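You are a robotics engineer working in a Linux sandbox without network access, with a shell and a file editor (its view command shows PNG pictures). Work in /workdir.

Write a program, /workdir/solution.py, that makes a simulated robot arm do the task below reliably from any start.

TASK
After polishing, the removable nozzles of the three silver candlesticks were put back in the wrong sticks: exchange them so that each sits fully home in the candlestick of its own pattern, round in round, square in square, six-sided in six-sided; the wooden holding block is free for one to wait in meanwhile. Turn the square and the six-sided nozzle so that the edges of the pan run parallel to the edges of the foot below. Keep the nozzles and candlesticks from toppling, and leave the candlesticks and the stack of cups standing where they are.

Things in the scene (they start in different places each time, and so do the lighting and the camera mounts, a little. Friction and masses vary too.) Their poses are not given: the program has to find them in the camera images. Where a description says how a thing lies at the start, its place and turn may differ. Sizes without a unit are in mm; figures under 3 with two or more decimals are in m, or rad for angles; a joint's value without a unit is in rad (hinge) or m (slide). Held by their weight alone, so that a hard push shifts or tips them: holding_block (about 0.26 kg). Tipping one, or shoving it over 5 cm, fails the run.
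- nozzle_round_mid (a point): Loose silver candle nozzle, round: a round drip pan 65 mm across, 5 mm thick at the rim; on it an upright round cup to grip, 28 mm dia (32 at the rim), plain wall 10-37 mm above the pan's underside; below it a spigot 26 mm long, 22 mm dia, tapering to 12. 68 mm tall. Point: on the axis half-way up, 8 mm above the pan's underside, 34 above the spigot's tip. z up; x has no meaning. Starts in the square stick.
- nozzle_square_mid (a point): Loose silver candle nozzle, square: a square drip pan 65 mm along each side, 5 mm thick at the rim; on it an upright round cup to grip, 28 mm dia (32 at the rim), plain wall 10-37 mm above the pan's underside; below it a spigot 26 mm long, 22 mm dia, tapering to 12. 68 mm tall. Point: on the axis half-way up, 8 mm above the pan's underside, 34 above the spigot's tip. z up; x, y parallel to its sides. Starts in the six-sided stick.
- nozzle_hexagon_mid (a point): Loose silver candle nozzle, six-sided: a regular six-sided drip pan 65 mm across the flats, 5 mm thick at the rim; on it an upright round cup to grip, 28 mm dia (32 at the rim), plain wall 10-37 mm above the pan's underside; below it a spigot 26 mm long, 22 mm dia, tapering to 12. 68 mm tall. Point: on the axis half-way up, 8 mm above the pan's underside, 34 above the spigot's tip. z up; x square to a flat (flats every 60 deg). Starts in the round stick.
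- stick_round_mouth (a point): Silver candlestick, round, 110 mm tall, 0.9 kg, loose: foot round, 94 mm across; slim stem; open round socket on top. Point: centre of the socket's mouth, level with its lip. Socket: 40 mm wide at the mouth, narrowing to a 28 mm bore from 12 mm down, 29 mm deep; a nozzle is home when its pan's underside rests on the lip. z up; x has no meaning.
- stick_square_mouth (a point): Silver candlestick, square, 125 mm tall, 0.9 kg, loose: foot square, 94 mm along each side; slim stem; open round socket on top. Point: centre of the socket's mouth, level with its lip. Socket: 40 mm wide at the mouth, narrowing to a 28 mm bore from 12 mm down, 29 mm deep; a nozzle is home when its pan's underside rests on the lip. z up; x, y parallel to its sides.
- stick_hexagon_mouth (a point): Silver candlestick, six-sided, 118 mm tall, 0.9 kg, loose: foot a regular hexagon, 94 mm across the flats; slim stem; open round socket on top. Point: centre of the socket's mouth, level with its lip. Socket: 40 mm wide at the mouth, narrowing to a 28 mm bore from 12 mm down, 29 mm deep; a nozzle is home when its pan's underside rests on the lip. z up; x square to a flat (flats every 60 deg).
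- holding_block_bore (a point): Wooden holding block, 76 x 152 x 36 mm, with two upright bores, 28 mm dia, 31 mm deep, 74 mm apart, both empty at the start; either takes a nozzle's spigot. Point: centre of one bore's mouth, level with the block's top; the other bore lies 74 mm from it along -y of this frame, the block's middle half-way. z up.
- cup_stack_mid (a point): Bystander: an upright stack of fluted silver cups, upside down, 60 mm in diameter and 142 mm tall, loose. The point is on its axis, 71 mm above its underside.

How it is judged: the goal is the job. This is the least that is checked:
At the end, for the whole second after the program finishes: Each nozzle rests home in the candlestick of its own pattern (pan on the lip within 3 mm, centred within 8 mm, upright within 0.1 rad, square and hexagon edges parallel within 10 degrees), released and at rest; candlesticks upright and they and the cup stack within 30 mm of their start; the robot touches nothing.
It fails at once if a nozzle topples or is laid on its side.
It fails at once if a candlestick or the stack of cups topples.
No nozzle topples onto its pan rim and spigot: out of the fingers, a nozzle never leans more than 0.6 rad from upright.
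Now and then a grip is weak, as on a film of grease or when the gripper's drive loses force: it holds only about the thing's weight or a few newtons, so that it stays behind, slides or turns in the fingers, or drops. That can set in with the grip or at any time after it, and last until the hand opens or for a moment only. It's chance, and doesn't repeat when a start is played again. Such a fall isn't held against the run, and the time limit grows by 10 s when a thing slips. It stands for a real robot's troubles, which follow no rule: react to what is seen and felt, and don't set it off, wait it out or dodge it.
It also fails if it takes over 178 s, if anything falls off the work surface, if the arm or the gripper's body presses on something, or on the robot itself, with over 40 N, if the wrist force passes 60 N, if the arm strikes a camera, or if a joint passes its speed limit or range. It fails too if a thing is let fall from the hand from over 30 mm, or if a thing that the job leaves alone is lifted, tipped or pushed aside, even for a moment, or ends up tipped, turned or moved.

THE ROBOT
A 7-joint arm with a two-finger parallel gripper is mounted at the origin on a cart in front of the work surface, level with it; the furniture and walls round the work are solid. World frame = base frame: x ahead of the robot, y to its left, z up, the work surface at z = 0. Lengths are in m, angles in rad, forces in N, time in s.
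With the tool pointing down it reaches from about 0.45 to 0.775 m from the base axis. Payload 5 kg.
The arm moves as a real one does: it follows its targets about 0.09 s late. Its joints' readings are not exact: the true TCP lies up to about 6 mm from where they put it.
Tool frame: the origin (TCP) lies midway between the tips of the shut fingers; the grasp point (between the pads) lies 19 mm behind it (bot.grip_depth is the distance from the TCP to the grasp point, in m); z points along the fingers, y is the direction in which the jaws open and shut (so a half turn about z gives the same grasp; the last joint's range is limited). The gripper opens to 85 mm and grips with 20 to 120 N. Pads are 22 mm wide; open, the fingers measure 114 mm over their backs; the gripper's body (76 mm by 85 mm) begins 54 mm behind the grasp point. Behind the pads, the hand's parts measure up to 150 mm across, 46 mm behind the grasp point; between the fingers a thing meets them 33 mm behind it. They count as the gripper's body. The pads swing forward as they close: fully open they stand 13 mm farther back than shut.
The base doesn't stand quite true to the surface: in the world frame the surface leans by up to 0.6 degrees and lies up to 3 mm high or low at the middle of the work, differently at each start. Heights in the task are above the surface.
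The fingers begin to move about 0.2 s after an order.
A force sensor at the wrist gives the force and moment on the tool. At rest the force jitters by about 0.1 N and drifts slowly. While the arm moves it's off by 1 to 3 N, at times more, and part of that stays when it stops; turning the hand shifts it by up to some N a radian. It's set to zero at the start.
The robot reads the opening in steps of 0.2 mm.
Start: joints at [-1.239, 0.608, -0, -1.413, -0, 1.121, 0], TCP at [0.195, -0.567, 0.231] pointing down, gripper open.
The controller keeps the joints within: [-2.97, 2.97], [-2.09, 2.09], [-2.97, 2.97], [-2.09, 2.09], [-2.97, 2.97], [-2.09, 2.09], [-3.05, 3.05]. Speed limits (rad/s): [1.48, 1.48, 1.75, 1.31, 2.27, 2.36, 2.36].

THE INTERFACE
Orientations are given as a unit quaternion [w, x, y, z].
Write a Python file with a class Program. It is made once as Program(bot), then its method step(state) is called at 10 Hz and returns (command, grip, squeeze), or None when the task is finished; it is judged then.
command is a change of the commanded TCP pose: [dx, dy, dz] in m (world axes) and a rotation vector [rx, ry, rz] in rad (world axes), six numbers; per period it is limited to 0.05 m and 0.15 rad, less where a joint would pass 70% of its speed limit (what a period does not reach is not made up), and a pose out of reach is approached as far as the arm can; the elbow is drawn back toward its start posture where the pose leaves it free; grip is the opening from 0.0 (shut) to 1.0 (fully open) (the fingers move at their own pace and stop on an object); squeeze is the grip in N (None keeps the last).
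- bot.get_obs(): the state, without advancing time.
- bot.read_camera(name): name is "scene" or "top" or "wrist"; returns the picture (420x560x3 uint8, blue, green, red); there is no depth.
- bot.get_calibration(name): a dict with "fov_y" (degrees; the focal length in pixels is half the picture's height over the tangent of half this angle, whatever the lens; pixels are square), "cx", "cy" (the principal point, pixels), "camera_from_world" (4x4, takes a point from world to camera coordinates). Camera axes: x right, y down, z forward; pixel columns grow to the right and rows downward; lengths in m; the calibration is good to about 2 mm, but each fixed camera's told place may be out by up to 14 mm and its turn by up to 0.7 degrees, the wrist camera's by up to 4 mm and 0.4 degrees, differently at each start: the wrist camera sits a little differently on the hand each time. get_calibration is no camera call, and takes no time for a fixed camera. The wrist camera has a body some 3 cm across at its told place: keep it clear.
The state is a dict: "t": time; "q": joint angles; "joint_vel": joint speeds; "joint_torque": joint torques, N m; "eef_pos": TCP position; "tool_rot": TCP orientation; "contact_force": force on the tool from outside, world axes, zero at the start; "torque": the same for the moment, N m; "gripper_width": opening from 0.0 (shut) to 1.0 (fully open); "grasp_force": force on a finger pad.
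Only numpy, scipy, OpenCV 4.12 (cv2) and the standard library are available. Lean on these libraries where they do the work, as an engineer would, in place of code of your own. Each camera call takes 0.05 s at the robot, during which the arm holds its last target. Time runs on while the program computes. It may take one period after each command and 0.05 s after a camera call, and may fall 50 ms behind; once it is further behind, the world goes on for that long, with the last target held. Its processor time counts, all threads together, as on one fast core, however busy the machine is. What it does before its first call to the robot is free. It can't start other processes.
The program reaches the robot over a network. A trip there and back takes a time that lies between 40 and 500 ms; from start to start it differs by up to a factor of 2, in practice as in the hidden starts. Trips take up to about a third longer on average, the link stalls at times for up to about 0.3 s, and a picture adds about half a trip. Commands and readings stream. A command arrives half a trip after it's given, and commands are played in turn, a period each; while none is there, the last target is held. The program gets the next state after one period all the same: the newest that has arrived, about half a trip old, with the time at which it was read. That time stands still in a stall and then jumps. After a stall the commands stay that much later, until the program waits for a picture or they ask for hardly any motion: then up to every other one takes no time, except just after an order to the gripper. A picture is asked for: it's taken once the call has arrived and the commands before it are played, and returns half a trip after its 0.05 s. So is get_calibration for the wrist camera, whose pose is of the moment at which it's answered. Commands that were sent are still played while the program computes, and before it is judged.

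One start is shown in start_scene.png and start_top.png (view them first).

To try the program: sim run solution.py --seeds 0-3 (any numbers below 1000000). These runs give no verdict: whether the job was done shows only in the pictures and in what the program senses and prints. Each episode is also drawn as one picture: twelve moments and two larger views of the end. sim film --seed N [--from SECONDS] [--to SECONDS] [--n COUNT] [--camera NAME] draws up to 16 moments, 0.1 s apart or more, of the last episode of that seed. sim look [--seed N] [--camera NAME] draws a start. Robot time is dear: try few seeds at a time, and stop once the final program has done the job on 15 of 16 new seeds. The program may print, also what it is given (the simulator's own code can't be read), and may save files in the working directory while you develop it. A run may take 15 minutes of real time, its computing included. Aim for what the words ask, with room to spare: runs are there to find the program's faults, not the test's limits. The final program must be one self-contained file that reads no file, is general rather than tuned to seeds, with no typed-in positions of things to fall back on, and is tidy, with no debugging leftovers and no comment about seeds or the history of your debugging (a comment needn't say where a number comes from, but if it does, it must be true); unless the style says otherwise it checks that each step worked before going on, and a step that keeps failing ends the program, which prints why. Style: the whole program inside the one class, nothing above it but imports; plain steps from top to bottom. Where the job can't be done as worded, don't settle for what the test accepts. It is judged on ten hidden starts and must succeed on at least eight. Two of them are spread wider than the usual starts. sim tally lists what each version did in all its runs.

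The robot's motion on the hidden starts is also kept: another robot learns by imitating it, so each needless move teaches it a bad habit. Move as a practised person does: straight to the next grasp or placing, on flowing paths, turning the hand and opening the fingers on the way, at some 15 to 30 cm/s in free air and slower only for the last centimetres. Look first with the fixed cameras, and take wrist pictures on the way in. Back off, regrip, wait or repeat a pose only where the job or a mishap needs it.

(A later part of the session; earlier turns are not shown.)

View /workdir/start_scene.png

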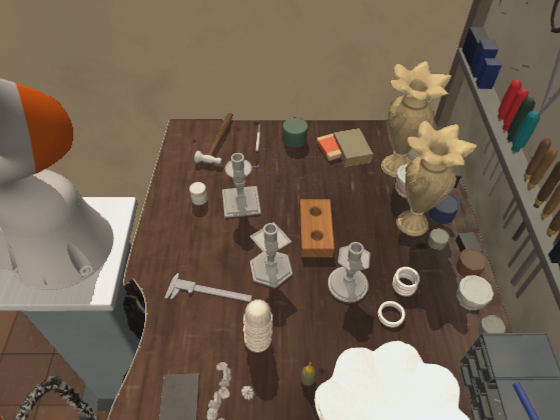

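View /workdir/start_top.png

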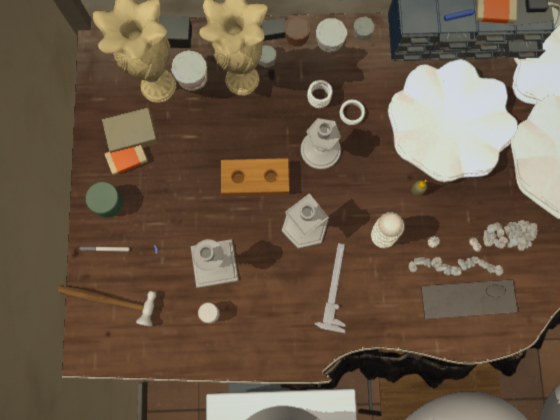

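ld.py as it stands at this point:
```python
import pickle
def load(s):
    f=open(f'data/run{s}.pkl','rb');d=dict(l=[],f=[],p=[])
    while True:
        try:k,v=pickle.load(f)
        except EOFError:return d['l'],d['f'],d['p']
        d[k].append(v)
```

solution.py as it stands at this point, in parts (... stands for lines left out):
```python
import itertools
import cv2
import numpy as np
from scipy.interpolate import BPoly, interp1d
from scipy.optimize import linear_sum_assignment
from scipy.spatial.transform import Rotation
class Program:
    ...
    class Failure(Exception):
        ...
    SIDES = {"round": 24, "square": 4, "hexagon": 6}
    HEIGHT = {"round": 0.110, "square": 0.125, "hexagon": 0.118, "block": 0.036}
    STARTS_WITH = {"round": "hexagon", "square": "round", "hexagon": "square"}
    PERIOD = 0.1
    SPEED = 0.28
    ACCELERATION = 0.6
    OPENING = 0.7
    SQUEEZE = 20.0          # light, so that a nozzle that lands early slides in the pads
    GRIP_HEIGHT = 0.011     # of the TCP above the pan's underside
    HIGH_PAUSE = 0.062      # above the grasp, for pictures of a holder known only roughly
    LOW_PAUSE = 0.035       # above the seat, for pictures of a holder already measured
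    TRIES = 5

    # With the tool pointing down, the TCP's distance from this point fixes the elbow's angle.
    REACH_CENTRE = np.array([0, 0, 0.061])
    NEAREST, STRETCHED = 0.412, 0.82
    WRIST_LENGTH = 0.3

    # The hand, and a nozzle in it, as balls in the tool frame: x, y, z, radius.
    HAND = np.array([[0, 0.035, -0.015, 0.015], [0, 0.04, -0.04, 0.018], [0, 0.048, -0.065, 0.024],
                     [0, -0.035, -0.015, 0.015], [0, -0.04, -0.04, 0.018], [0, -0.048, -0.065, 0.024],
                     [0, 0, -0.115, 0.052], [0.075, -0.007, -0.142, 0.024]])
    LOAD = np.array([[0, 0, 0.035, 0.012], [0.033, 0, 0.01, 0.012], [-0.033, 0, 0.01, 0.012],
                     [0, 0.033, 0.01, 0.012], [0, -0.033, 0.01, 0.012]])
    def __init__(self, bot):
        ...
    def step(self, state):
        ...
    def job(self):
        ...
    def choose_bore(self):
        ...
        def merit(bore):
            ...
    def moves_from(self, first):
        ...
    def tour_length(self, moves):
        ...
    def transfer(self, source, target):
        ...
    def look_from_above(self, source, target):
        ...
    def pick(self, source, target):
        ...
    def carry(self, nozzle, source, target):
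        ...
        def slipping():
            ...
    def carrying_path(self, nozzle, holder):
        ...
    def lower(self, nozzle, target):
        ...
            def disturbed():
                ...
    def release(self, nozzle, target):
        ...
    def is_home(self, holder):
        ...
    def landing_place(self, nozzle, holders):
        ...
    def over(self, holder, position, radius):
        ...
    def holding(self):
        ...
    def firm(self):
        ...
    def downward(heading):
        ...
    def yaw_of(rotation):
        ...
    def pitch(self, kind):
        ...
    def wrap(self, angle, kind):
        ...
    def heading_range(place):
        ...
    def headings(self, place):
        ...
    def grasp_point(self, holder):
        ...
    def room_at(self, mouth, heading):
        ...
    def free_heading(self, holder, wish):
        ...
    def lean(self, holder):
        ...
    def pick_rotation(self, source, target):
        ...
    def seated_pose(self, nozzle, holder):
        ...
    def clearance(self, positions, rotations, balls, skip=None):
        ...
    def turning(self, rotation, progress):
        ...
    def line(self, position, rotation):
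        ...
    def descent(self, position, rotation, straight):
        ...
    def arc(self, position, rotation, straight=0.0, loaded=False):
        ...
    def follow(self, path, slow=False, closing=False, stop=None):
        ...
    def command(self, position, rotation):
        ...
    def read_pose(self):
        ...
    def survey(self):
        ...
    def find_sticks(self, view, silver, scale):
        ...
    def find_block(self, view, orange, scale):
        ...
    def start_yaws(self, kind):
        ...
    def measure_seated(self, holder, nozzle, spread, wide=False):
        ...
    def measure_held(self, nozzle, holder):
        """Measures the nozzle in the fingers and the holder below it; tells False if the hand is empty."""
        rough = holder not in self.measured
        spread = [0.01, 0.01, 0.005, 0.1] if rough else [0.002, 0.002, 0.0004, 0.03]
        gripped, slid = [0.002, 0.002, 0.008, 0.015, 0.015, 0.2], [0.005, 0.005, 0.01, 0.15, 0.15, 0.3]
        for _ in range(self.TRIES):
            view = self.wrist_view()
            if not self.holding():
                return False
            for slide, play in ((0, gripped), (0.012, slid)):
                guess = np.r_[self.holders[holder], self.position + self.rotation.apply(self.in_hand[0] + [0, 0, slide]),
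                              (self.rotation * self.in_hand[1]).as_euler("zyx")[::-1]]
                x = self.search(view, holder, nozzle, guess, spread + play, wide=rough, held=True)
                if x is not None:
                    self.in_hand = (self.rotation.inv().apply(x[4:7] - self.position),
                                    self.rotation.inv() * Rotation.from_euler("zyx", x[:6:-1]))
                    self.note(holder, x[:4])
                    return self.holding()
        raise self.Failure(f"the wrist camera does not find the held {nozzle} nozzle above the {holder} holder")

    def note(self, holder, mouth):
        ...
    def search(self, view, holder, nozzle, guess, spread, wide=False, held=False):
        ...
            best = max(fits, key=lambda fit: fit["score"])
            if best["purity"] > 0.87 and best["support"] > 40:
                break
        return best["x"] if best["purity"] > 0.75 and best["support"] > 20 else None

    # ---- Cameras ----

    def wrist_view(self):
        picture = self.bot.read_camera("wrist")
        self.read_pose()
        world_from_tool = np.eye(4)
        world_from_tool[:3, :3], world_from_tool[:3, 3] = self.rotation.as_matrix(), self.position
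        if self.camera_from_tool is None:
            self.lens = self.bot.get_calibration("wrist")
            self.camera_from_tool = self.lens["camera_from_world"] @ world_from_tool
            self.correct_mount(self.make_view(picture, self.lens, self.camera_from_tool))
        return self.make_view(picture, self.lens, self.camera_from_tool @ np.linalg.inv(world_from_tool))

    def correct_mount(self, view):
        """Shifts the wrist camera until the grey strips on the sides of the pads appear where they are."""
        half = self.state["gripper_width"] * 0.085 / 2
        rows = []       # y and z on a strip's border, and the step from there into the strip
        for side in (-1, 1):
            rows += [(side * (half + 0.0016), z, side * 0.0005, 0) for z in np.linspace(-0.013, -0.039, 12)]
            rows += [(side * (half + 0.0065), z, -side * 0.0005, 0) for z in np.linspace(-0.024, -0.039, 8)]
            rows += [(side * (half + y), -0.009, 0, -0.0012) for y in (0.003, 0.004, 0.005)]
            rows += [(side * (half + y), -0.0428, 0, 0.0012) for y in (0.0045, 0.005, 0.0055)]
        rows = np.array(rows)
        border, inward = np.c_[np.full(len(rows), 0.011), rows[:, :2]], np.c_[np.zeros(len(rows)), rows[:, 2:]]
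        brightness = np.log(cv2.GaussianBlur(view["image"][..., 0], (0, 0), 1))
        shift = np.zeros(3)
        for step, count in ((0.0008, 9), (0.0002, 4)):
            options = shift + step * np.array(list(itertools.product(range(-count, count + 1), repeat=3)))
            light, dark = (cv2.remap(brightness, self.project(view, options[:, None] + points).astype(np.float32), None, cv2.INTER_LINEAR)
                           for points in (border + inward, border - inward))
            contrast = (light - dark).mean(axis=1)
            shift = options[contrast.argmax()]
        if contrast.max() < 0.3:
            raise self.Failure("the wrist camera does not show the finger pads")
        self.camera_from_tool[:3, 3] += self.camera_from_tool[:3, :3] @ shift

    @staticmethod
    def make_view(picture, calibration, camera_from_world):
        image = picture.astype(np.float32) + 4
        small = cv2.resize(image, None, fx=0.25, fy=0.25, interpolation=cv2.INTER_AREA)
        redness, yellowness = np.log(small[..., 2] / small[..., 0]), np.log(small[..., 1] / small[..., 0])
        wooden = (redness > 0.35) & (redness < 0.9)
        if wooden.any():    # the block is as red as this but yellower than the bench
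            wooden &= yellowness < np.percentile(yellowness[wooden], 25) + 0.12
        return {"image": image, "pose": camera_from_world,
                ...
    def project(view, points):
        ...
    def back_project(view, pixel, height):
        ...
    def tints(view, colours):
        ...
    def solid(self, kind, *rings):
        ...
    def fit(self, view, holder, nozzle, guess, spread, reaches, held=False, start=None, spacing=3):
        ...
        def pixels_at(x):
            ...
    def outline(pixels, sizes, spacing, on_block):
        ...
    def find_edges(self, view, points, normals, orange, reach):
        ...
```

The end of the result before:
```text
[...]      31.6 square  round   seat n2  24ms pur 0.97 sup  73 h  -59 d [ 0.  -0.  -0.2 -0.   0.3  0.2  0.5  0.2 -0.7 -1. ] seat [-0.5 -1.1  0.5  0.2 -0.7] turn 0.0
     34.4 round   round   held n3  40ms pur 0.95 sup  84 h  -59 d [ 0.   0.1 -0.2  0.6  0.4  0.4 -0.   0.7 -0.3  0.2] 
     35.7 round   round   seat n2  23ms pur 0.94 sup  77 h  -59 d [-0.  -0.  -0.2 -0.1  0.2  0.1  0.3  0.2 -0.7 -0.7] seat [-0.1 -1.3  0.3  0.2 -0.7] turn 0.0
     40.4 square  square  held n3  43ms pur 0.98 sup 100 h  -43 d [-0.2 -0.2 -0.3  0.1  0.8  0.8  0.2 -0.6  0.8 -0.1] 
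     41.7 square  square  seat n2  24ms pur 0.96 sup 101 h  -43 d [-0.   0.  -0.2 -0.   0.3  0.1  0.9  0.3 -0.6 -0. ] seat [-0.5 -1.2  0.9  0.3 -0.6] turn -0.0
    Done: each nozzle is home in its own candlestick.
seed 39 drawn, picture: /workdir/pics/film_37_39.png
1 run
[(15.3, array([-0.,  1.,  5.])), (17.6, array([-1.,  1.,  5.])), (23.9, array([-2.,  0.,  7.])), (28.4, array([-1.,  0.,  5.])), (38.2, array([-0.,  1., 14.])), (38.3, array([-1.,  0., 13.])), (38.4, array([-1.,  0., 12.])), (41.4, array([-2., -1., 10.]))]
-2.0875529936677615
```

```bash
cd /workdir; sed -i 's/NEAREST, STRETCHED = 0.412, 0.82/NEAREST, STRETCHED = 0.414, 0.82/' solution.py; sed -n 1,440p solution.py; awk 'length>125' solution.py | wc -l; wc -l solution.py
```

```text
import itertools

import cv2
import numpy as np
from scipy.interpolate import BPoly, interp1d
from scipy.optimize import linear_sum_assignment
from scipy.spatial.transform import Rotation


class Program:
    """Exchanges the three candle nozzles by way of the holding block.

    A holder (candlestick or block) is kept as [x, y, z, yaw] of its mouth. A nozzle's frame lies
    on its axis, in the pan's underside. The hand's heading is the direction of the tool's x axis,
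    which is the side the wrist camera sits on.
    """

    class Failure(Exception):
        """A step that cannot be completed."""

    SIDES = {"round": 24, "square": 4, "hexagon": 6}
    HEIGHT = {"round": 0.110, "square": 0.125, "hexagon": 0.118, "block": 0.036}
    STARTS_WITH = {"round": "hexagon", "square": "round", "hexagon": "square"}

    PERIOD = 0.1
    SPEED = 0.28
    ACCELERATION = 0.6
    OPENING = 0.7
    SQUEEZE = 20.0          # light, so that a nozzle that lands early slides in the pads
    GRIP_HEIGHT = 0.011     # of the TCP above the pan's underside
    HIGH_PAUSE = 0.062      # above the grasp, for pictures of a holder known only roughly
    LOW_PAUSE = 0.035       # above the seat, for pictures of a holder already measured
    TRIES = 5

    # With the tool pointing down, the TCP's distance from this point fixes the elbow's angle.
    REACH_CENTRE = np.array([0, 0, 0.061])
    NEAREST, STRETCHED = 0.414, 0.82
    WRIST_LENGTH = 0.3

    # The hand, and a nozzle in it, as balls in the tool frame: x, y, z, radius.
    HAND = np.array([[0, 0.035, -0.015, 0.015], [0, 0.04, -0.04, 0.018], [0, 0.048, -0.065, 0.024],
                     [0, -0.035, -0.015, 0.015], [0, -0.04, -0.04, 0.018], [0, -0.048, -0.065, 0.024],
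                     [0, 0, -0.115, 0.052], [0.075, -0.007, -0.142, 0.024]])
    LOAD = np.array([[0, 0, 0.035, 0.012], [0.033, 0, 0.01, 0.012], [-0.033, 0, 0.01, 0.012],
                     [0, 0.033, 0.01, 0.012], [0, -0.033, 0.01, 0.012]])

    def __init__(self, bot):
        cv2.setNumThreads(1)
        self.bot = bot
        self.holder_shape = {"block": [np.array(list(itertools.product((-0.038, 0.038), (-0.113, 0.039), (-0.036, 0))))]}
        self.nozzle_shape = {None: []}
        for kind in self.SIDES:
            floor = -self.HEIGHT[kind]
            self.holder_shape[kind] = [self.solid(kind, (0.047, floor), (0.047, floor + 0.0045)),
                                       self.solid("round", (0.012, floor + 0.03), (0.021, 0))]
            self.nozzle_shape[kind] = [self.solid(kind, (0.0325, 0.0025), (0.0325, 0.005)),
                                       self.solid("round", (0.014, 0.005), (0.016, 0.039), (0.0145, 0.042))]
        self.holders = {}
        self.contents = dict(self.STARTS_WITH, block=None)
        self.seats = {}             # per holder, its nozzle's [offset xyz, tilt xy, yaw]
        self.socket_offset = {"block": np.zeros(3)}     # from the fitted mouth to where a seated nozzle was seen
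        self.clutter = None         # other bulky things, as upright cylinders [x, y, top, radius]
        self.in_hand = None         # the held nozzle's place and attitude in the tool frame
        self.last_held = None       # where the TCP was when the nozzle was last felt
        self.measured = set()       # holders that the wrist camera has located
        self.lens = self.camera_from_tool = None
        self.state = self.position = self.rotation = None
        self.grip = self.OPENING
        self.script = self.job()

    def step(self, state):
        self.state = state
        try:
            command = next(self.script, None)
        except self.Failure as failure:
            print("Stopped:", failure)
            return None
        return None if command is None else (command, self.grip, self.SQUEEZE)

    # ---- The job ----

    def job(self):
        self.read_pose()
        self.survey()
        self.choose_bore()
        moves = min(map(self.moves_from, self.SIDES), key=self.tour_length)
        for source, target in moves:
            yield from self.transfer(source, target)
        yield from self.follow(self.line(self.grasp_point(target) + [0, 0, self.HIGH_PAUSE], self.rotation))
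        print("Done: each nozzle is home in its own candlestick.")

    def choose_bore(self):
        """Takes the block's bore that is within reach and leaves the hand the most room."""
        x, y, z, yaw = mouth = self.holders["block"]
        other = np.array([x + 0.074 * np.sin(yaw), y - 0.074 * np.cos(yaw), z, yaw + np.pi])
        middle = np.mean([self.holders[kind][:2] for kind in self.SIDES], axis=0)

        def merit(bore):
            room = max(self.room_at(bore, heading) for heading in self.headings(bore))
            too_near = max(0, self.NEAREST + 0.03 - np.hypot(*bore[:2]))
            return min(room, 0.04) - too_near - 0.05 * np.linalg.norm(bore[:2] - middle)
        self.holders["block"] = max(mouth, other, key=merit)

    def moves_from(self, first):
        """The four moves that begin by parking the nozzle of the given stick."""
        third = self.STARTS_WITH[first]
        second = self.STARTS_WITH[third]
        return [(first, "block"), (second, first), (third, second), ("block", third)]

    def tour_length(self, moves):
        stops = [self.position[:2]] + [self.holders[name][:2] for move in moves for name in move]
        return np.linalg.norm(np.diff(stops, axis=0), axis=1).sum()

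    def transfer(self, source, target):
        """Moves a nozzle, taking it up again from where a slip has left it."""
        nozzle, seen = self.contents[source], source in self.measured
        for attempt in itertools.count():
            if not seen:
                yield from self.look_from_above(source, target)
            if source == target and self.is_home(target):
                return
            if attempt == self.TRIES:
                raise self.Failure(f"the {nozzle} nozzle could not be set home in the {target} holder")
            seen = True
            if not (yield from self.pick(source, target)):
                print(f"No firm grip on the {nozzle} nozzle.")
                yield from self.release(nozzle, source)
                continue
            self.contents[source] = None
            reached = yield from self.carry(nozzle, source, target)
            if reached and (yield from self.lower(nozzle, reached)):
                yield from self.release(nozzle, reached)
                source = reached
            else:
                print(f"The {nozzle} nozzle slipped out of the fingers.")
                source, seen = self.landing_place(nozzle, (source, target)), False
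            self.contents[source] = nozzle

    def look_from_above(self, source, target):
        """Opens the hand on the way to a nozzle, and measures it and its holder from above."""
        self.grip = self.OPENING
        above = self.grasp_point(source) + [0, 0, self.HIGH_PAUSE + (0 if self.measured else 0.02)]
        yield from self.follow(self.arc(above, self.pick_rotation(source, target)))
        yield np.zeros(6)
        self.measure_seated(source, self.contents[source], [0.02, 0.02, 0.01, 0.2, 0.002, 0.002, 0, 0, 0, 0.5], wide=True)
        self.socket_offset.setdefault(source, self.seats[source][:3])

    def pick(self, source, target):
        """Grips the cup of the nozzle in a holder; tells whether the fingers hold it firmly."""
        grasp, rotation = self.grasp_point(source), self.pick_rotation(source, target)
        path = self.descent(grasp, rotation, 0.035) if self.over(source, self.position, 0.06) else self.arc(grasp, rotation, 0.04)
        yield from self.follow(path, slow=True, closing=True)
        self.grip = 0.0
        self.in_hand = (self.rotation.inv().apply([0, 0, -self.GRIP_HEIGHT]),
                        self.rotation.inv() * Rotation.from_euler("z", self.seats[source][5]))
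        for _ in range(15):
            yield np.zeros(6)
            if self.holding() and self.firm():
                return True
        return False

    def carry(self, nozzle, source, target):
        """Brings the nozzle above the target, or back above the source if the grip is weak at lift-off.

        Gives the holder reached, or None if the nozzle has left the fingers.
        """
        def slipping():
            return not self.holding() or not self.firm() and self.over(source, self.state["eef_pos"], 0.02)
        if (yield from self.follow(self.carrying_path(nozzle, target), stop=slipping)):
            return target
        if self.holding():
            print(f"The grip on the {nozzle} nozzle is weak: setting it back.")
            if (yield from self.follow(self.carrying_path(nozzle, source), stop=lambda: not self.holding())):
                return source
        return None

    def carrying_path(self, nozzle, holder):
        position, rotation = self.seated_pose(nozzle, holder)
        if holder not in self.measured:
            return self.arc(position + [0, 0, self.HIGH_PAUSE], rotation, loaded=True)
        if self.over(holder, self.position, 0.012):
            return self.line(position + [0, 0, self.LOW_PAUSE], rotation)
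        return self.arc(position + [0, 0, self.LOW_PAUSE], rotation, 0.012, loaded=True)

    def lower(self, nozzle, target):
        """Lowers the nozzle onto its seat; tells whether it is still held.

        A grip that slackens or an early touch means that it has moved in the fingers: the hand
        then stops and measures it afresh.
        """
        for _ in range(self.TRIES):
            yield np.zeros(6)
            if not self.measure_held(nozzle, target):
                return False
            position, rotation = self.seated_pose(nozzle, target)
            self.seats[target] = np.r_[self.socket_offset[target], 0, 0, self.yaw_of(rotation * self.in_hand[1])]
            gap = self.position - position
            if np.hypot(*gap[:2]) > 0.004 and gap[2] < 0.03:
                yield from self.follow(self.line(self.position + [0, 0, self.LOW_PAUSE + 0.01 - gap[2]], self.rotation))
            firm, rest = self.firm(), self.state["contact_force"]

            def disturbed():
                return not self.holding() or firm > self.firm() or np.linalg.norm(self.state["contact_force"] - rest) > 8
            path = self.descent(position + [0, 0, 0.0012 if target == "block" else 0.0004], rotation, 0.028)
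            if (yield from self.follow(path, slow=True, stop=disturbed if gap[2] > 0.003 else None)):
                return True
        raise self.Failure(f"the {nozzle} nozzle does not go into the {target} holder")

    def release(self, nozzle, target):
        """Lets go, and measures how the nozzle has settled."""
        self.grip = self.OPENING
        for _ in range(3):
            yield np.zeros(6)
        self.measure_seated(target, nozzle, [0.001, 0.001, 0.0005, 0.02, 0.002, 0.002, 0.002, 0.02, 0.02, 0.2])
        for _ in range(20):
            if self.state["gripper_width"] > 0.5:
                return
            yield np.zeros(6)
        raise self.Failure("the fingers do not open")

    def is_home(self, holder):
        """Tells whether the nozzle sits down, centred, upright and, in its own stick, parallel."""
        x, y, z, *tilt, yaw = self.seats[holder] - np.r_[self.socket_offset[holder], 0, 0, 0]
        turn = self.wrap(yaw - self.holders[holder][3], holder) if self.contents[holder] == holder else 0
        return np.hypot(x, y) < 0.005 and z < 0.0025 and np.hypot(*tilt) < 0.07 and abs(turn) < 0.07

    def landing_place(self, nozzle, holders):
        """The holder above which the nozzle was last felt in the fingers."""
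        for name in holders:
            if self.over(name, self.last_held, 0.04):
                return name
        raise self.Failure(f"the {nozzle} nozzle fell between the holders")

    def over(self, holder, position, radius):
        return np.linalg.norm(self.holders[holder][:2] - position[:2]) < radius

    def holding(self):
        """Tells whether the cup is between the fingers, and if so notes where the hand is."""
        held = 0.3 < self.state["gripper_width"] < 0.45
        if held:
            self.last_held = self.state["eef_pos"]
        return held

    def firm(self):
        return self.state["grasp_force"] > 0.75 * self.SQUEEZE

    # ---- Hand poses ----

    @staticmethod
    def downward(heading):
        return Rotation.from_euler("xz", [np.pi, heading])

    @staticmethod
    def yaw_of(rotation):
        x, y, _ = rotation.apply([1, 0, 0])
        return np.arctan2(y, x)

    def pitch(self, kind):
        return 2 * np.pi / self.SIDES[kind]

    def wrap(self, angle, kind):
        """The least turn that does for a pan of this kind what the given one does."""
        return 0.0 if kind == "round" else angle - self.pitch(kind) * np.round(angle / self.pitch(kind))

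    @staticmethod
    def heading_range(place):
        """Keeps the last joint in range and the camera off the tall things at the back of the bench."""
        low = max(np.arctan2(place[1], place[0]) - 2.85, -2.8)
        return low, -max(np.arccos(np.clip((0.71 - place[0]) / 0.075, -0.2, 1)), 0.3)

    def headings(self, place):
        return np.linspace(*self.heading_range(place), 25)

    def grasp_point(self, holder):
        return self.holders[holder][:3] + self.seats[holder][:3] + [0, 0, self.GRIP_HEIGHT]

    def room_at(self, mouth, heading):
        return self.clearance(mouth[None, :3] + [0, 0, self.GRIP_HEIGHT], self.downward(heading), self.HAND, skip=mouth)

    def free_heading(self, holder, wish):
        """The heading nearest the wished one that keeps the hand clear of the neighbours."""
        mouth = self.holders[holder]
        options = np.r_[np.clip(wish, *self.heading_range(mouth)), self.headings(mouth)]
        return max(options, key=lambda heading: min(self.room_at(mouth, heading), 0.02) - 0.003 * abs(heading - wish))

    def lean(self, holder):
        """The slight tilt that lets the hand reach a holder too near the base for an upright one."""
        grasp = self.holders[holder][:3] + [0, 0, self.GRIP_HEIGHT]
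        angle = max(0, self.NEAREST - np.linalg.norm(grasp - self.REACH_CENTRE)) / self.WRIST_LENGTH
        return Rotation.from_rotvec(angle * np.array([-grasp[1], grasp[0], 0]) / np.hypot(*grasp[:2]))

    def pick_rotation(self, source, target):
        """Near the present heading, yet leaving the last joint room for the turn that follows."""
        nozzle, wish = self.contents[source], self.yaw_of(self.rotation)
        turn = self.wrap(self.holders[target][3] - self.seats[source][5], nozzle) if nozzle == target else 0
        low, high = self.heading_range(self.holders[target])
        return self.lean(source) * self.downward(self.free_heading(source, np.clip(wish + turn, low, high) - turn))

    def seated_pose(self, nozzle, holder):
        """The hand's pose with the held nozzle home in the holder."""
        offset, attitude = self.in_hand
        mouth, heading = self.holders[holder], self.yaw_of(self.rotation)
        yaw, turn = self.yaw_of(self.rotation * attitude), 0
        if nozzle == holder != "round":
            low, high = self.heading_range(mouth)
            turns = self.wrap(mouth[3] - yaw, nozzle) + self.pitch(nozzle) * np.array([0, -1, 1])
            turn = min(turns, key=lambda t: abs(t) + 100 * max(0, low - 0.15 - heading - t, heading + t - high - 0.15))
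        elif not self.over(holder, self.position, 0.05):
            turn = self.free_heading(holder, heading) - heading
        lean = self.lean(holder)
        rotation = lean * Rotation.from_euler("z", yaw + turn) * attitude.inv()
        seat = mouth[:3] + self.socket_offset[holder] + [0, 0, 0.04 * lean.magnitude()]
        return seat - rotation.apply(offset), rotation

    # ---- Paths and motion ----

    def clearance(self, positions, rotations, balls, skip=None):
        """Least gap between the hand, at the given poses, and the upright cylinders that stand for things."""
        things = [self.clutter]
        for name, (x, y, z, _) in self.holders.items():
            if skip is None or np.hypot(x - skip[0], y - skip[1]) > 0.02:
                things.append([[x, y, z + 0.005, 0.046]] + [[x, y, z + 0.042, 0.016]] * bool(self.contents[name]))
        things = np.vstack(things)
        centres = (positions[:, None] + balls[:, :3] @ np.swapaxes(rotations.as_matrix(), -1, -2))[:, :, None]
        beside = np.linalg.norm(centres[..., :2] - things[:, :2], axis=-1) - things[:, 3]
        gaps = np.hypot(np.maximum(beside, 0), np.maximum(centres[..., 2] - things[:, 2], 0))
        return (gaps - balls[:, 3:]).min()

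    def turning(self, rotation, progress):
        """Orientations from the present one to the given one, eased in and out."""
        u = np.clip(progress, 0, 1)
        return Rotation.from_rotvec(np.outer(u * u * (3 - 2 * u), (rotation * self.rotation.inv()).as_rotvec())) * self.rotation

    def line(self, position, rotation):
        u = np.linspace(0, 1, 40)
        return self.position + np.outer(u, position - self.position), self.turning(rotation, u)

    def descent(self, position, rotation, straight):
        """Down to a pose, lined up with it for the last stretch."""
        u = np.linspace(0, 1, 60)
        gap = position - self.position
        progress = np.clip(u / max(0.2, 1 + straight / min(gap[2], -1e-3)), 0, 1)
        ease = progress * progress * (3 - 2 * progress)
        return self.position + np.c_[np.outer(ease, gap[:2]), u * gap[2]], self.turning(rotation, progress)

    def arc(self, position, rotation, straight=0.0, loaded=False):
        """Straight up out of a holder, over whatever is in the way, and to a pose, the last stretch straight down."""
        leaving = any(np.linalg.norm(self.position - mouth[:3]) < 0.04 for mouth in self.holders.values())
        start = self.position + [0, 0, (0.042 if loaded else 0.036) * leaving]
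        end = position + [0, 0, straight]
        balls = np.vstack([self.HAND, self.LOAD]) if loaded else self.HAND
        u = np.linspace(0, 1, 60)
        rotations = self.turning(rotation, 1.3 * u - 0.15)
        span, ease = np.linalg.norm((end - start)[:2]), u * u * (3 - 2 * u)
        between = np.minimum(ease, 1 - ease) * span > 0.04
        bow = min(0.04, span / 3)
        heights = [max(start[2] + bow, end[2]) if leaving else start[2], max(end[2] + bow * (straight > 0), start[2])]
        for rise in np.arange(0, 0.15, 0.015):
            handles = np.array([start, [*start[:2], heights[0] + rise], [*end[:2], heights[1] + rise], end])
            curve = BPoly(handles[:, None], [0, 1])(u)
            nearest = np.sqrt(np.maximum((self.NEAREST + 0.005) ** 2 - (curve[:, 2] - self.REACH_CENTRE[2]) ** 2, 0))
            nearest = np.minimum(nearest, min(np.hypot(*start[:2]), np.hypot(*end[:2])))
            curve[:, :2] *= np.maximum(nearest / np.hypot(*curve[:, :2].T), 1)[:, None]
            if not between.any() or self.clearance(curve[between], rotations[between], balls) > 0.018:
                break
        return np.vstack([self.position, curve, position]), rotations[np.r_[0, 0:len(u), -1]]

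    def follow(self, path, slow=False, closing=False, stop=None):
        """Runs along a path within the speed limits; gives up and tells False if stop() comes true.

        A slow path ends gently; on a closing one the fingers get their order so as to start on arrival.
        """
        points, rotations = path
        lever = 0.22    # metres of path that a radian of turn counts for
        poses = np.c_[points, lever * (rotations * rotations[0].inv()).as_rotvec()]
        along = np.r_[0, np.cumsum(np.linalg.norm(np.diff(poses, axis=0), axis=1) + 1e-9)]
        if along[-1] < 1e-4:
            return True
        s = np.linspace(0, along[-1], int(along[-1] / 0.002) + 5)
        poses = interp1d(along, poses, axis=0)(s)
        bend = np.linalg.norm(np.gradient(np.gradient(poses[:, :3], s, axis=0), s, axis=0), axis=1)
        elbow = 2 * np.arccos(np.minimum(np.linalg.norm(poses[:, :3] - self.REACH_CENTRE, axis=1) / self.STRETCHED, 1))
        limit = np.min([np.full(len(s), self.SPEED), np.sqrt(1.0 / (bend + 1e-6)),
                        0.8 / (np.abs(np.gradient(elbow, s)) + 1e-6),
                        0.03 + (3.0 if slow else 10.0) * (s[-1] - s)], axis=0)
        limit[[0, -1]] = 0
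        speed = np.sqrt((limit ** 2 + 2 * self.ACCELERATION * np.abs(s[:, None] - s)).min(axis=1))
        times = np.r_[0, np.cumsum(2 * np.diff(s) / (speed[1:] + speed[:-1]))]
        ticks = np.linspace(0, times[-1], int(np.ceil(times[-1] / self.PERIOD)) + 1)[1:]
        for left, pose in zip(range(len(ticks), 0, -1), interp1d(times, poses, axis=0)(ticks)):
            if closing and left <= 2:
                self.grip = 0.0
            yield self.command(pose[:3], Rotation.from_rotvec(pose[3:] / lever) * rotations[0])
            if stop and stop():
                return False
        return True

    def command(self, position, rotation):
        change = np.r_[position - self.position, (rotation * self.rotation.inv()).as_rotvec()]
        self.position, self.rotation = position, rotation
        return change

    def read_pose(self):
        self.state = self.bot.get_obs()
        self.position = np.array(self.state["eef_pos"], float)
        self.rotation = Rotation.from_quat(self.state["tool_rot"], scalar_first=True)

    # ---- Finding things ----

    def survey(self):
        """Finds the holders and the bulky clutter in the top camera's picture."""
        calibration = self.bot.get_calibration("top")
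        for _ in range(self.TRIES):
            view = self.make_view(self.bot.read_camera("top"), calibration, calibration["camera_from_world"])
            red, yellow = self.tints(view, cv2.GaussianBlur(view["image"], (0, 0), 1))
            scale = view["focal"] / np.linalg.inv(view["pose"])[2, 3]
            found = {**self.find_sticks(view, red < -0.28, scale), **self.find_block(view, yellow > 0.2, scale)}
            if len(found) == 4:
                break
        else:
            raise self.Failure(f"the top camera shows only these holders: {list(found)}")
        self.holders = {name: x[:4] for name, x in found.items()}
        self.seats = {name: x[4:] for name, x in found.items()}
        bright = (red < -0.15) & (view["image"][..., 2] > 1.4 * view["wood"][2])
        radius = cv2.distanceTransform(bright.astype(np.uint8), cv2.DIST_L2, 5)[::6, ::6] / scale
        rows, columns = np.nonzero((radius > 0.02) & (radius < 0.036))
        places = np.array([self.back_project(view, pixel, 0.1) for pixel in 6 * np.c_[columns, rows]]).reshape(-1, 3)
        apart = np.min([np.linalg.norm(places[:, :2] - self.holders[kind][:2], axis=1) for kind in self.SIDES], axis=0)
        self.clutter = np.c_[places[:, :2], np.full(len(places), 0.145), radius[rows, columns]][(apart > 0.06) & (apart < 0.4)]

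    def find_sticks(self, view, silver, scale):
        """Tries each stick's outline on each silver patch of about its size, within reach."""
        radius = cv2.distanceTransform(silver.astype(np.uint8), cv2.DIST_L2, 5)
        peaks = (radius == cv2.dilate(radius, np.ones((21, 21)))) & (radius > 0.038 * scale) & (radius < 0.07 * scale)
        spots = cv2.connectedComponentsWithStats(cv2.dilate(peaks.astype(np.uint8), np.ones((9, 9))))[3][1:]
        places = [p for p in (self.back_project(view, spot, 0.03) for spot in spots) if p[0] > 0.25 and np.hypot(*p[:2]) < 0.85]
        kinds, fits, scores = list(self.SIDES), {}, np.zeros((len(places), 3))
        for (i, place), (j, kind) in itertools.product(enumerate(places), enumerate(kinds)):
            nozzle = self.STARTS_WITH[kind]
            tries = [self.fit(view, kind, nozzle, np.r_[place[:2], self.HEIGHT[kind], foot, np.zeros(5), pan],
5
669 solution.py
```

```bash
cd /workdir; python3 - <<'E'
s=open('solution.py').read()
def rep(a,b):
    global s
    assert s.count(a)==1,a
    s=s.replace(a,b)
rep("LOW_PAUSE = 0.035 ","LOW_PAUSE = 0.038 ")
rep("((0, gripped), (0.012, slid))","((0, gripped), (0.01, slid), (0.02, slid))")
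rep("                    return self.holding()\n","                    return True\n")
rep("    WRIST_LENGTH = 0.3\n","    WRIST_LENGTH = 0.3\n    CAMERA_LIMIT = 0.71     # how far ahead the wrist camera may swing, short of the tall vases\n")
rep("(0.71 - place[0])","(self.CAMERA_LIMIT - place[0])")
rep("    @staticmethod\n    def heading_range(place):","    def heading_range(self, place):")
rep('''        path = self.descent(grasp, rotation, 0.035) if self.over(source, self.position, 0.06) else self.arc(grasp, rotation, 0.04)
''','''        if self.over(source, self.position, 0.06):
            path = self.descent(grasp, rotation, 0.035)
        else:
            path = self.arc(grasp, rotation, 0.04)
''')
rep('''        self.measure_seated(source, self.contents[source], [0.02, 0.02, 0.01, 0.2, 0.002, 0.002, 0, 0, 0, 0.5], wide=True)
''','''        spread = [0.02, 0.02, 0.01, 0.2, 0.002, 0.002, 0, 0, 0, 0.5]
        self.measure_seated(source, self.contents[source], spread, wide=True)
''')
rep('''        self.clutter = np.c_[places[:, :2], np.full(len(places), 0.145), radius[rows, columns]][(apart > 0.06) & (apart < 0.4)]
''','''        cylinders = np.c_[places[:, :2], np.full(len(places), 0.145), radius[rows, columns]]
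        self.clutter = cylinders[(apart > 0.06) & (apart < 0.4)]
''')
rep('''        places = [p for p in (self.back_project(view, spot, 0.03) for spot in spots) if p[0] > 0.25 and np.hypot(*p[:2]) < 0.85]
''','''        places = [self.back_project(view, spot, 0.03) for spot in spots]
        places = [place for place in places if place[0] > 0.25 and np.hypot(*place[:2]) < 0.85]
''')
rep("        return not self.holding() or firm > self.firm() or np.linalg.norm(self.state[\"contact_force\"] - rest) > 8","        touched = np.linalg.norm(self.state[\"contact_force\"] - rest) > 8\n                return not self.holding() or touched or (was_firm and not self.firm())")
rep("firm, rest = self.firm()","was_firm, rest = self.firm()")
rep("return not self.holding() or not self.firm() and self.over(source, self.state[\"eef_pos\"], 0.02)","return not self.holding() or (not self.firm() and self.over(source, self.state[\"eef_pos\"], 0.02))")
a=s.index("    def wrist_view(");b=s.index("    @staticmethod\n    def make_view")
s=s[:a]+'''    def wrist_view(self):
        """A picture from the resting hand. The first good one also corrects the camera's mount."""
        for _ in range(self.TRIES):
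            picture = self.bot.read_camera("wrist")
            self.read_pose()
            world_from_tool = np.eye(4)
            world_from_tool[:3, :3], world_from_tool[:3, 3] = self.rotation.as_matrix(), self.position
            if self.camera_from_tool is None:
                self.lens = self.bot.get_calibration("wrist")
                told = self.lens["camera_from_world"] @ world_from_tool
                self.camera_from_tool = self.corrected_mount(self.make_view(picture, self.lens, told))
            if self.camera_from_tool is not None:
                return self.make_view(picture, self.lens, self.camera_from_tool @ np.linalg.inv(world_from_tool))
        raise self.Failure("the wrist camera does not show the finger pads")

    def corrected_mount(self, view):
        """Shifts the camera until the grey strips on the sides of the pads appear where they are."""
        half = self.state["gripper_width"] * 0.085 / 2
        rows = []       # y and z on a strip's border, and the step from there into the strip
        for side in (-1, 1):
            rows += [(side * (half + 0.0016), z, side * 0.0005, 0) for z in np.linspace(-0.013, -0.039, 12)]
            rows += [(side * (half + 0.0065), z, -side * 0.0005, 0) for z in np.linspace(-0.024, -0.039, 8)]
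            rows += [(side * (half + y), -0.009, 0, -0.0012) for y in (0.003, 0.004, 0.005)]
            rows += [(side * (half + y), -0.0428, 0, 0.0012) for y in (0.0045, 0.005, 0.0055)]
        rows = np.array(rows)
        border, inward = np.c_[np.full(len(rows), 0.011), rows[:, :2]], np.c_[np.zeros(len(rows)), rows[:, 2:]]
        brightness = np.log(cv2.GaussianBlur(view["image"][..., 0], (0, 0), 1))

        def sample(points):
            return cv2.remap(brightness, self.project(view, points).astype(np.float32), None, cv2.INTER_LINEAR)
        shift = np.eye(4)
        for step, count in ((0.0008, 9), (0.0002, 4)):
            options = shift[:3, 3] + step * np.array(list(itertools.product(range(-count, count + 1), repeat=3)))
            contrast = (sample(options[:, None] + border + inward) - sample(options[:, None] + border - inward)).mean(axis=1)
            shift[:3, 3] = options[contrast.argmax()]
        return view["pose"] @ shift if contrast.max() > 0.3 else None

'''+s[b:]
open('solution.py','w').write(s)
E
sed 's/        return view\["pose"\] @ shift if/        print(np.round(shift[:3,3]*1e3,1),round(float(contrast.max()),2),end=";")\n&/' solution.py > tmpsol.py; python3 - <<'E'
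from ld import load
from tmpsol import Program
P=Program(None)
for s in [2,7,*range(36,46),77,92,100,101,*range(200,208)]:
    l,f,p=load(s);P.state=p[1][3];P.corrected_mount(P.make_view(*p[1][:3]))
E
echo; sed -n '/def measure_seated/,/# ---- Cameras/p' solution.py; sim run solution.py --seeds 1000-1007 | grep -v printed | sed 's/(forces.*limit)//' | tee f1.txt
```

```text
[-1.   1.  -0.8] 0.68;[ 2.  -0.6 -2. ] 0.62;[2.2 2.  0.6] 0.67;[ 0.8 -0.6  0.8] 0.66;[ 0.   1.2 -2.6] 0.63;[ 3.4  2.2 -1. ] 0.74;[ 1.2 -2.2  2. ] 0.65;[ 4.2  0.4 -3.8] 0.59;[ 1.6 -1.2 -1.4] 0.68;[ 4.6  0.4 -1.6] 0.65;[ 1.8 -2.2 -3.8] 0.82;[0.  0.2 0. ] 0.71;[ 0.8 -1.  -1.8] 0.6;[3.6 0.8 0.2] 0.63;[-0.6  0.  -1.6] 0.64;[ 0.4  0.8 -2.4] 0.68;[ 2.8 -0.6  0. ] 0.64;[ 1.4 -0.4  0.4] 0.64;[-1.  -1.4  0.4] 0.65;[0.8 1.  2.8] 0.59;[ 1.6 -0.6  0.2] 0.64;[ 5.  -1.6 -2.2] 0.66;[3.6 0.2 0.2] 0.62;[ 5.  -2.  -0.8] 0.61;
    def measure_seated(self, holder, nozzle, spread, wide=False):
        """Measures a holder and the nozzle in it with the wrist camera."""
        for _ in range(self.TRIES):
            x = self.search(self.wrist_view(), holder, nozzle, np.r_[self.holders[holder], self.seats[holder]], spread, wide)
            if x is not None:
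                self.seats[holder] = x[4:]
                self.note(holder, x[:4])
                return
        raise self.Failure(f"the wrist camera does not find the {nozzle} nozzle in the {holder} holder")

    def measure_held(self, nozzle, holder):
        """Measures the nozzle in the fingers and the holder below it; tells False if the hand is empty."""
        rough = holder not in self.measured
        spread = [0.01, 0.01, 0.005, 0.1] if rough else [0.002, 0.002, 0.0004, 0.03]
        gripped, slid = [0.002, 0.002, 0.008, 0.015, 0.015, 0.2], [0.005, 0.005, 0.01, 0.15, 0.15, 0.3]
        for _ in range(self.TRIES):
            view = self.wrist_view()
            if not self.holding():
                return False
            for slide, play in ((0, gripped), (0.01, slid), (0.02, slid)):
                guess = np.r_[self.holders[holder], self.position + self.rotation.apply(self.in_hand[0] + [0, 0, slide]),
                              (self.rotation * self.in_hand[1]).as_euler("zyx")[::-1]]
                x = self.search(view, holder, nozzle, guess, spread + play, wide=rough, held=True)
                if x is not None:
                    self.in_hand = (self.rotation.inv().apply(x[4:7] - self.position),
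                                    self.rotation.inv() * Rotation.from_euler("zyx", x[:6:-1]))
                    self.note(holder, x[:4])
                    return True
        raise self.Failure(f"the wrist camera does not find the held {nozzle} nozzle above the {holder} holder")

    def note(self, holder, mouth):
        """Keeps a measured mouth. The first one also gives the top camera's error for the others."""
        if not self.measured:
            shift = mouth[:3] - self.holders[holder][:3]
            self.clutter[:, :2] += shift[:2]
            for name in self.holders:
                self.holders[name] = np.r_[self.holders[name][:2] + shift[:2],
                                           self.HEIGHT[name] + mouth[2] - self.HEIGHT[holder], self.holders[name][3]]
        self.holders[holder] = mouth
        self.measured.add(holder)

    def search(self, view, holder, nozzle, guess, spread, wide=False, held=False):
        """Fits from several starts, the likeliest first; gives the pose, or None if none convinces."""
        steps = (0, -0.018, 0.018) if wide else (0,)
        shifts = sorted(itertools.product(steps, steps), key=np.linalg.norm)
        narrow, broad = (8, 5, 3, 2), (22, 15, 9, 5, 3, 2, 2)
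        fits = []
        for shift, turn in itertools.product(shifts, self.start_yaws(nozzle)):
            for slide, reaches in [(0, narrow), (0, broad)] + [(0.012, broad)] * held:
                start = guess + np.r_[shift, 0, 0, 0, 0, -slide, 0, 0, turn]
                fits.append(self.fit(view, holder, nozzle, guess, spread, reaches, held, start))
            best = max(fits, key=lambda fit: fit["score"])
            if best["purity"] > 0.87 and best["support"] > 40:
                break
        return best["x"] if best["purity"] > 0.75 and best["support"] > 20 else None

    # ---- Cameras ----
seed 1000: ran (36.2 s, 0.12 s of it while the program computed)
  peaks : {'wrist_N': 10.01, 'joint_speed': 0.57}
    Done: each nozzle is home in its own candlestick.
seed 1001: ran (34.62 s, 0.21 s of it while the program computed)
  peaks : {'wrist_N': 4.83, 'joint_speed': 0.6}
    The grip on the round nozzle is weak: setting it back.
    Done: each nozzle is home in its own candlestick.
seed 1002: ran (34.75 s, 0.2 s of it while the program computed)
  peaks : {'wrist_N': 4.85, 'joint_speed': 0.59}
    The grip on the round nozzle is weak: setting it back.
    The round nozzle slipped out of the fingers.
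    Done: each nozzle is home in its own candlestick.
seed 1003: ran (32.87 s, 0.17 s of it while the program computed)
  peaks : {'wrist_N': 4.96, 'joint_speed': 0.61}
    Done: each nozzle is home in its own candlestick.
seed 1004: ran (31.66 s, 0.16 s of it while the program computed)
  peaks : {'wrist_N': 4.73, 'joint_speed': 0.59}
    Done: each nozzle is home in its own candlestick.
seed 1005: ran (31.2 s, 0.24 s of it while the program computed)
  peaks : {'wrist_N': 4.5, 'joint_speed': 0.56}
    Done: each nozzle is home in its own candlestick.
seed 1006: ran (36.93 s, 0.2 s of it while the program computed)
  peaks : {'wrist_N': 5.2, 'joint_speed': 0.59}
    The grip on the square nozzle is weak: setting it back.
    The square nozzle slipped out of the fingers.
    Done: each nozzle is home in its own candlestick.
seed 1007: ran (31.75 s, 0.21 s of it while the program computed)
  peaks : {'wrist_N': 7.24, 'joint_speed': 0.52}
    Done: each nozzle is home in its own candlestick.
seed 1000 drawn, picture: /workdir/pics/film_45_1000.png
seed 1001 drawn, picture: /workdir/pics/film_45_1001.png
seed 1002 drawn, picture: /workdir/pics/film_45_1002.png
seed 1003 drawn, picture: /workdir/pics/film_45_1003.png
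seed 1004 drawn, picture: /workdir/pics/film_45_1004.png
seed 1005 drawn, picture: /workdir/pics/film_45_1005.png
seed 1006 drawn, picture: /workdir/pics/film_45_1006.png
seed 1007 drawn, picture: /workdir/pics/film_45_1007.png
8 run
```

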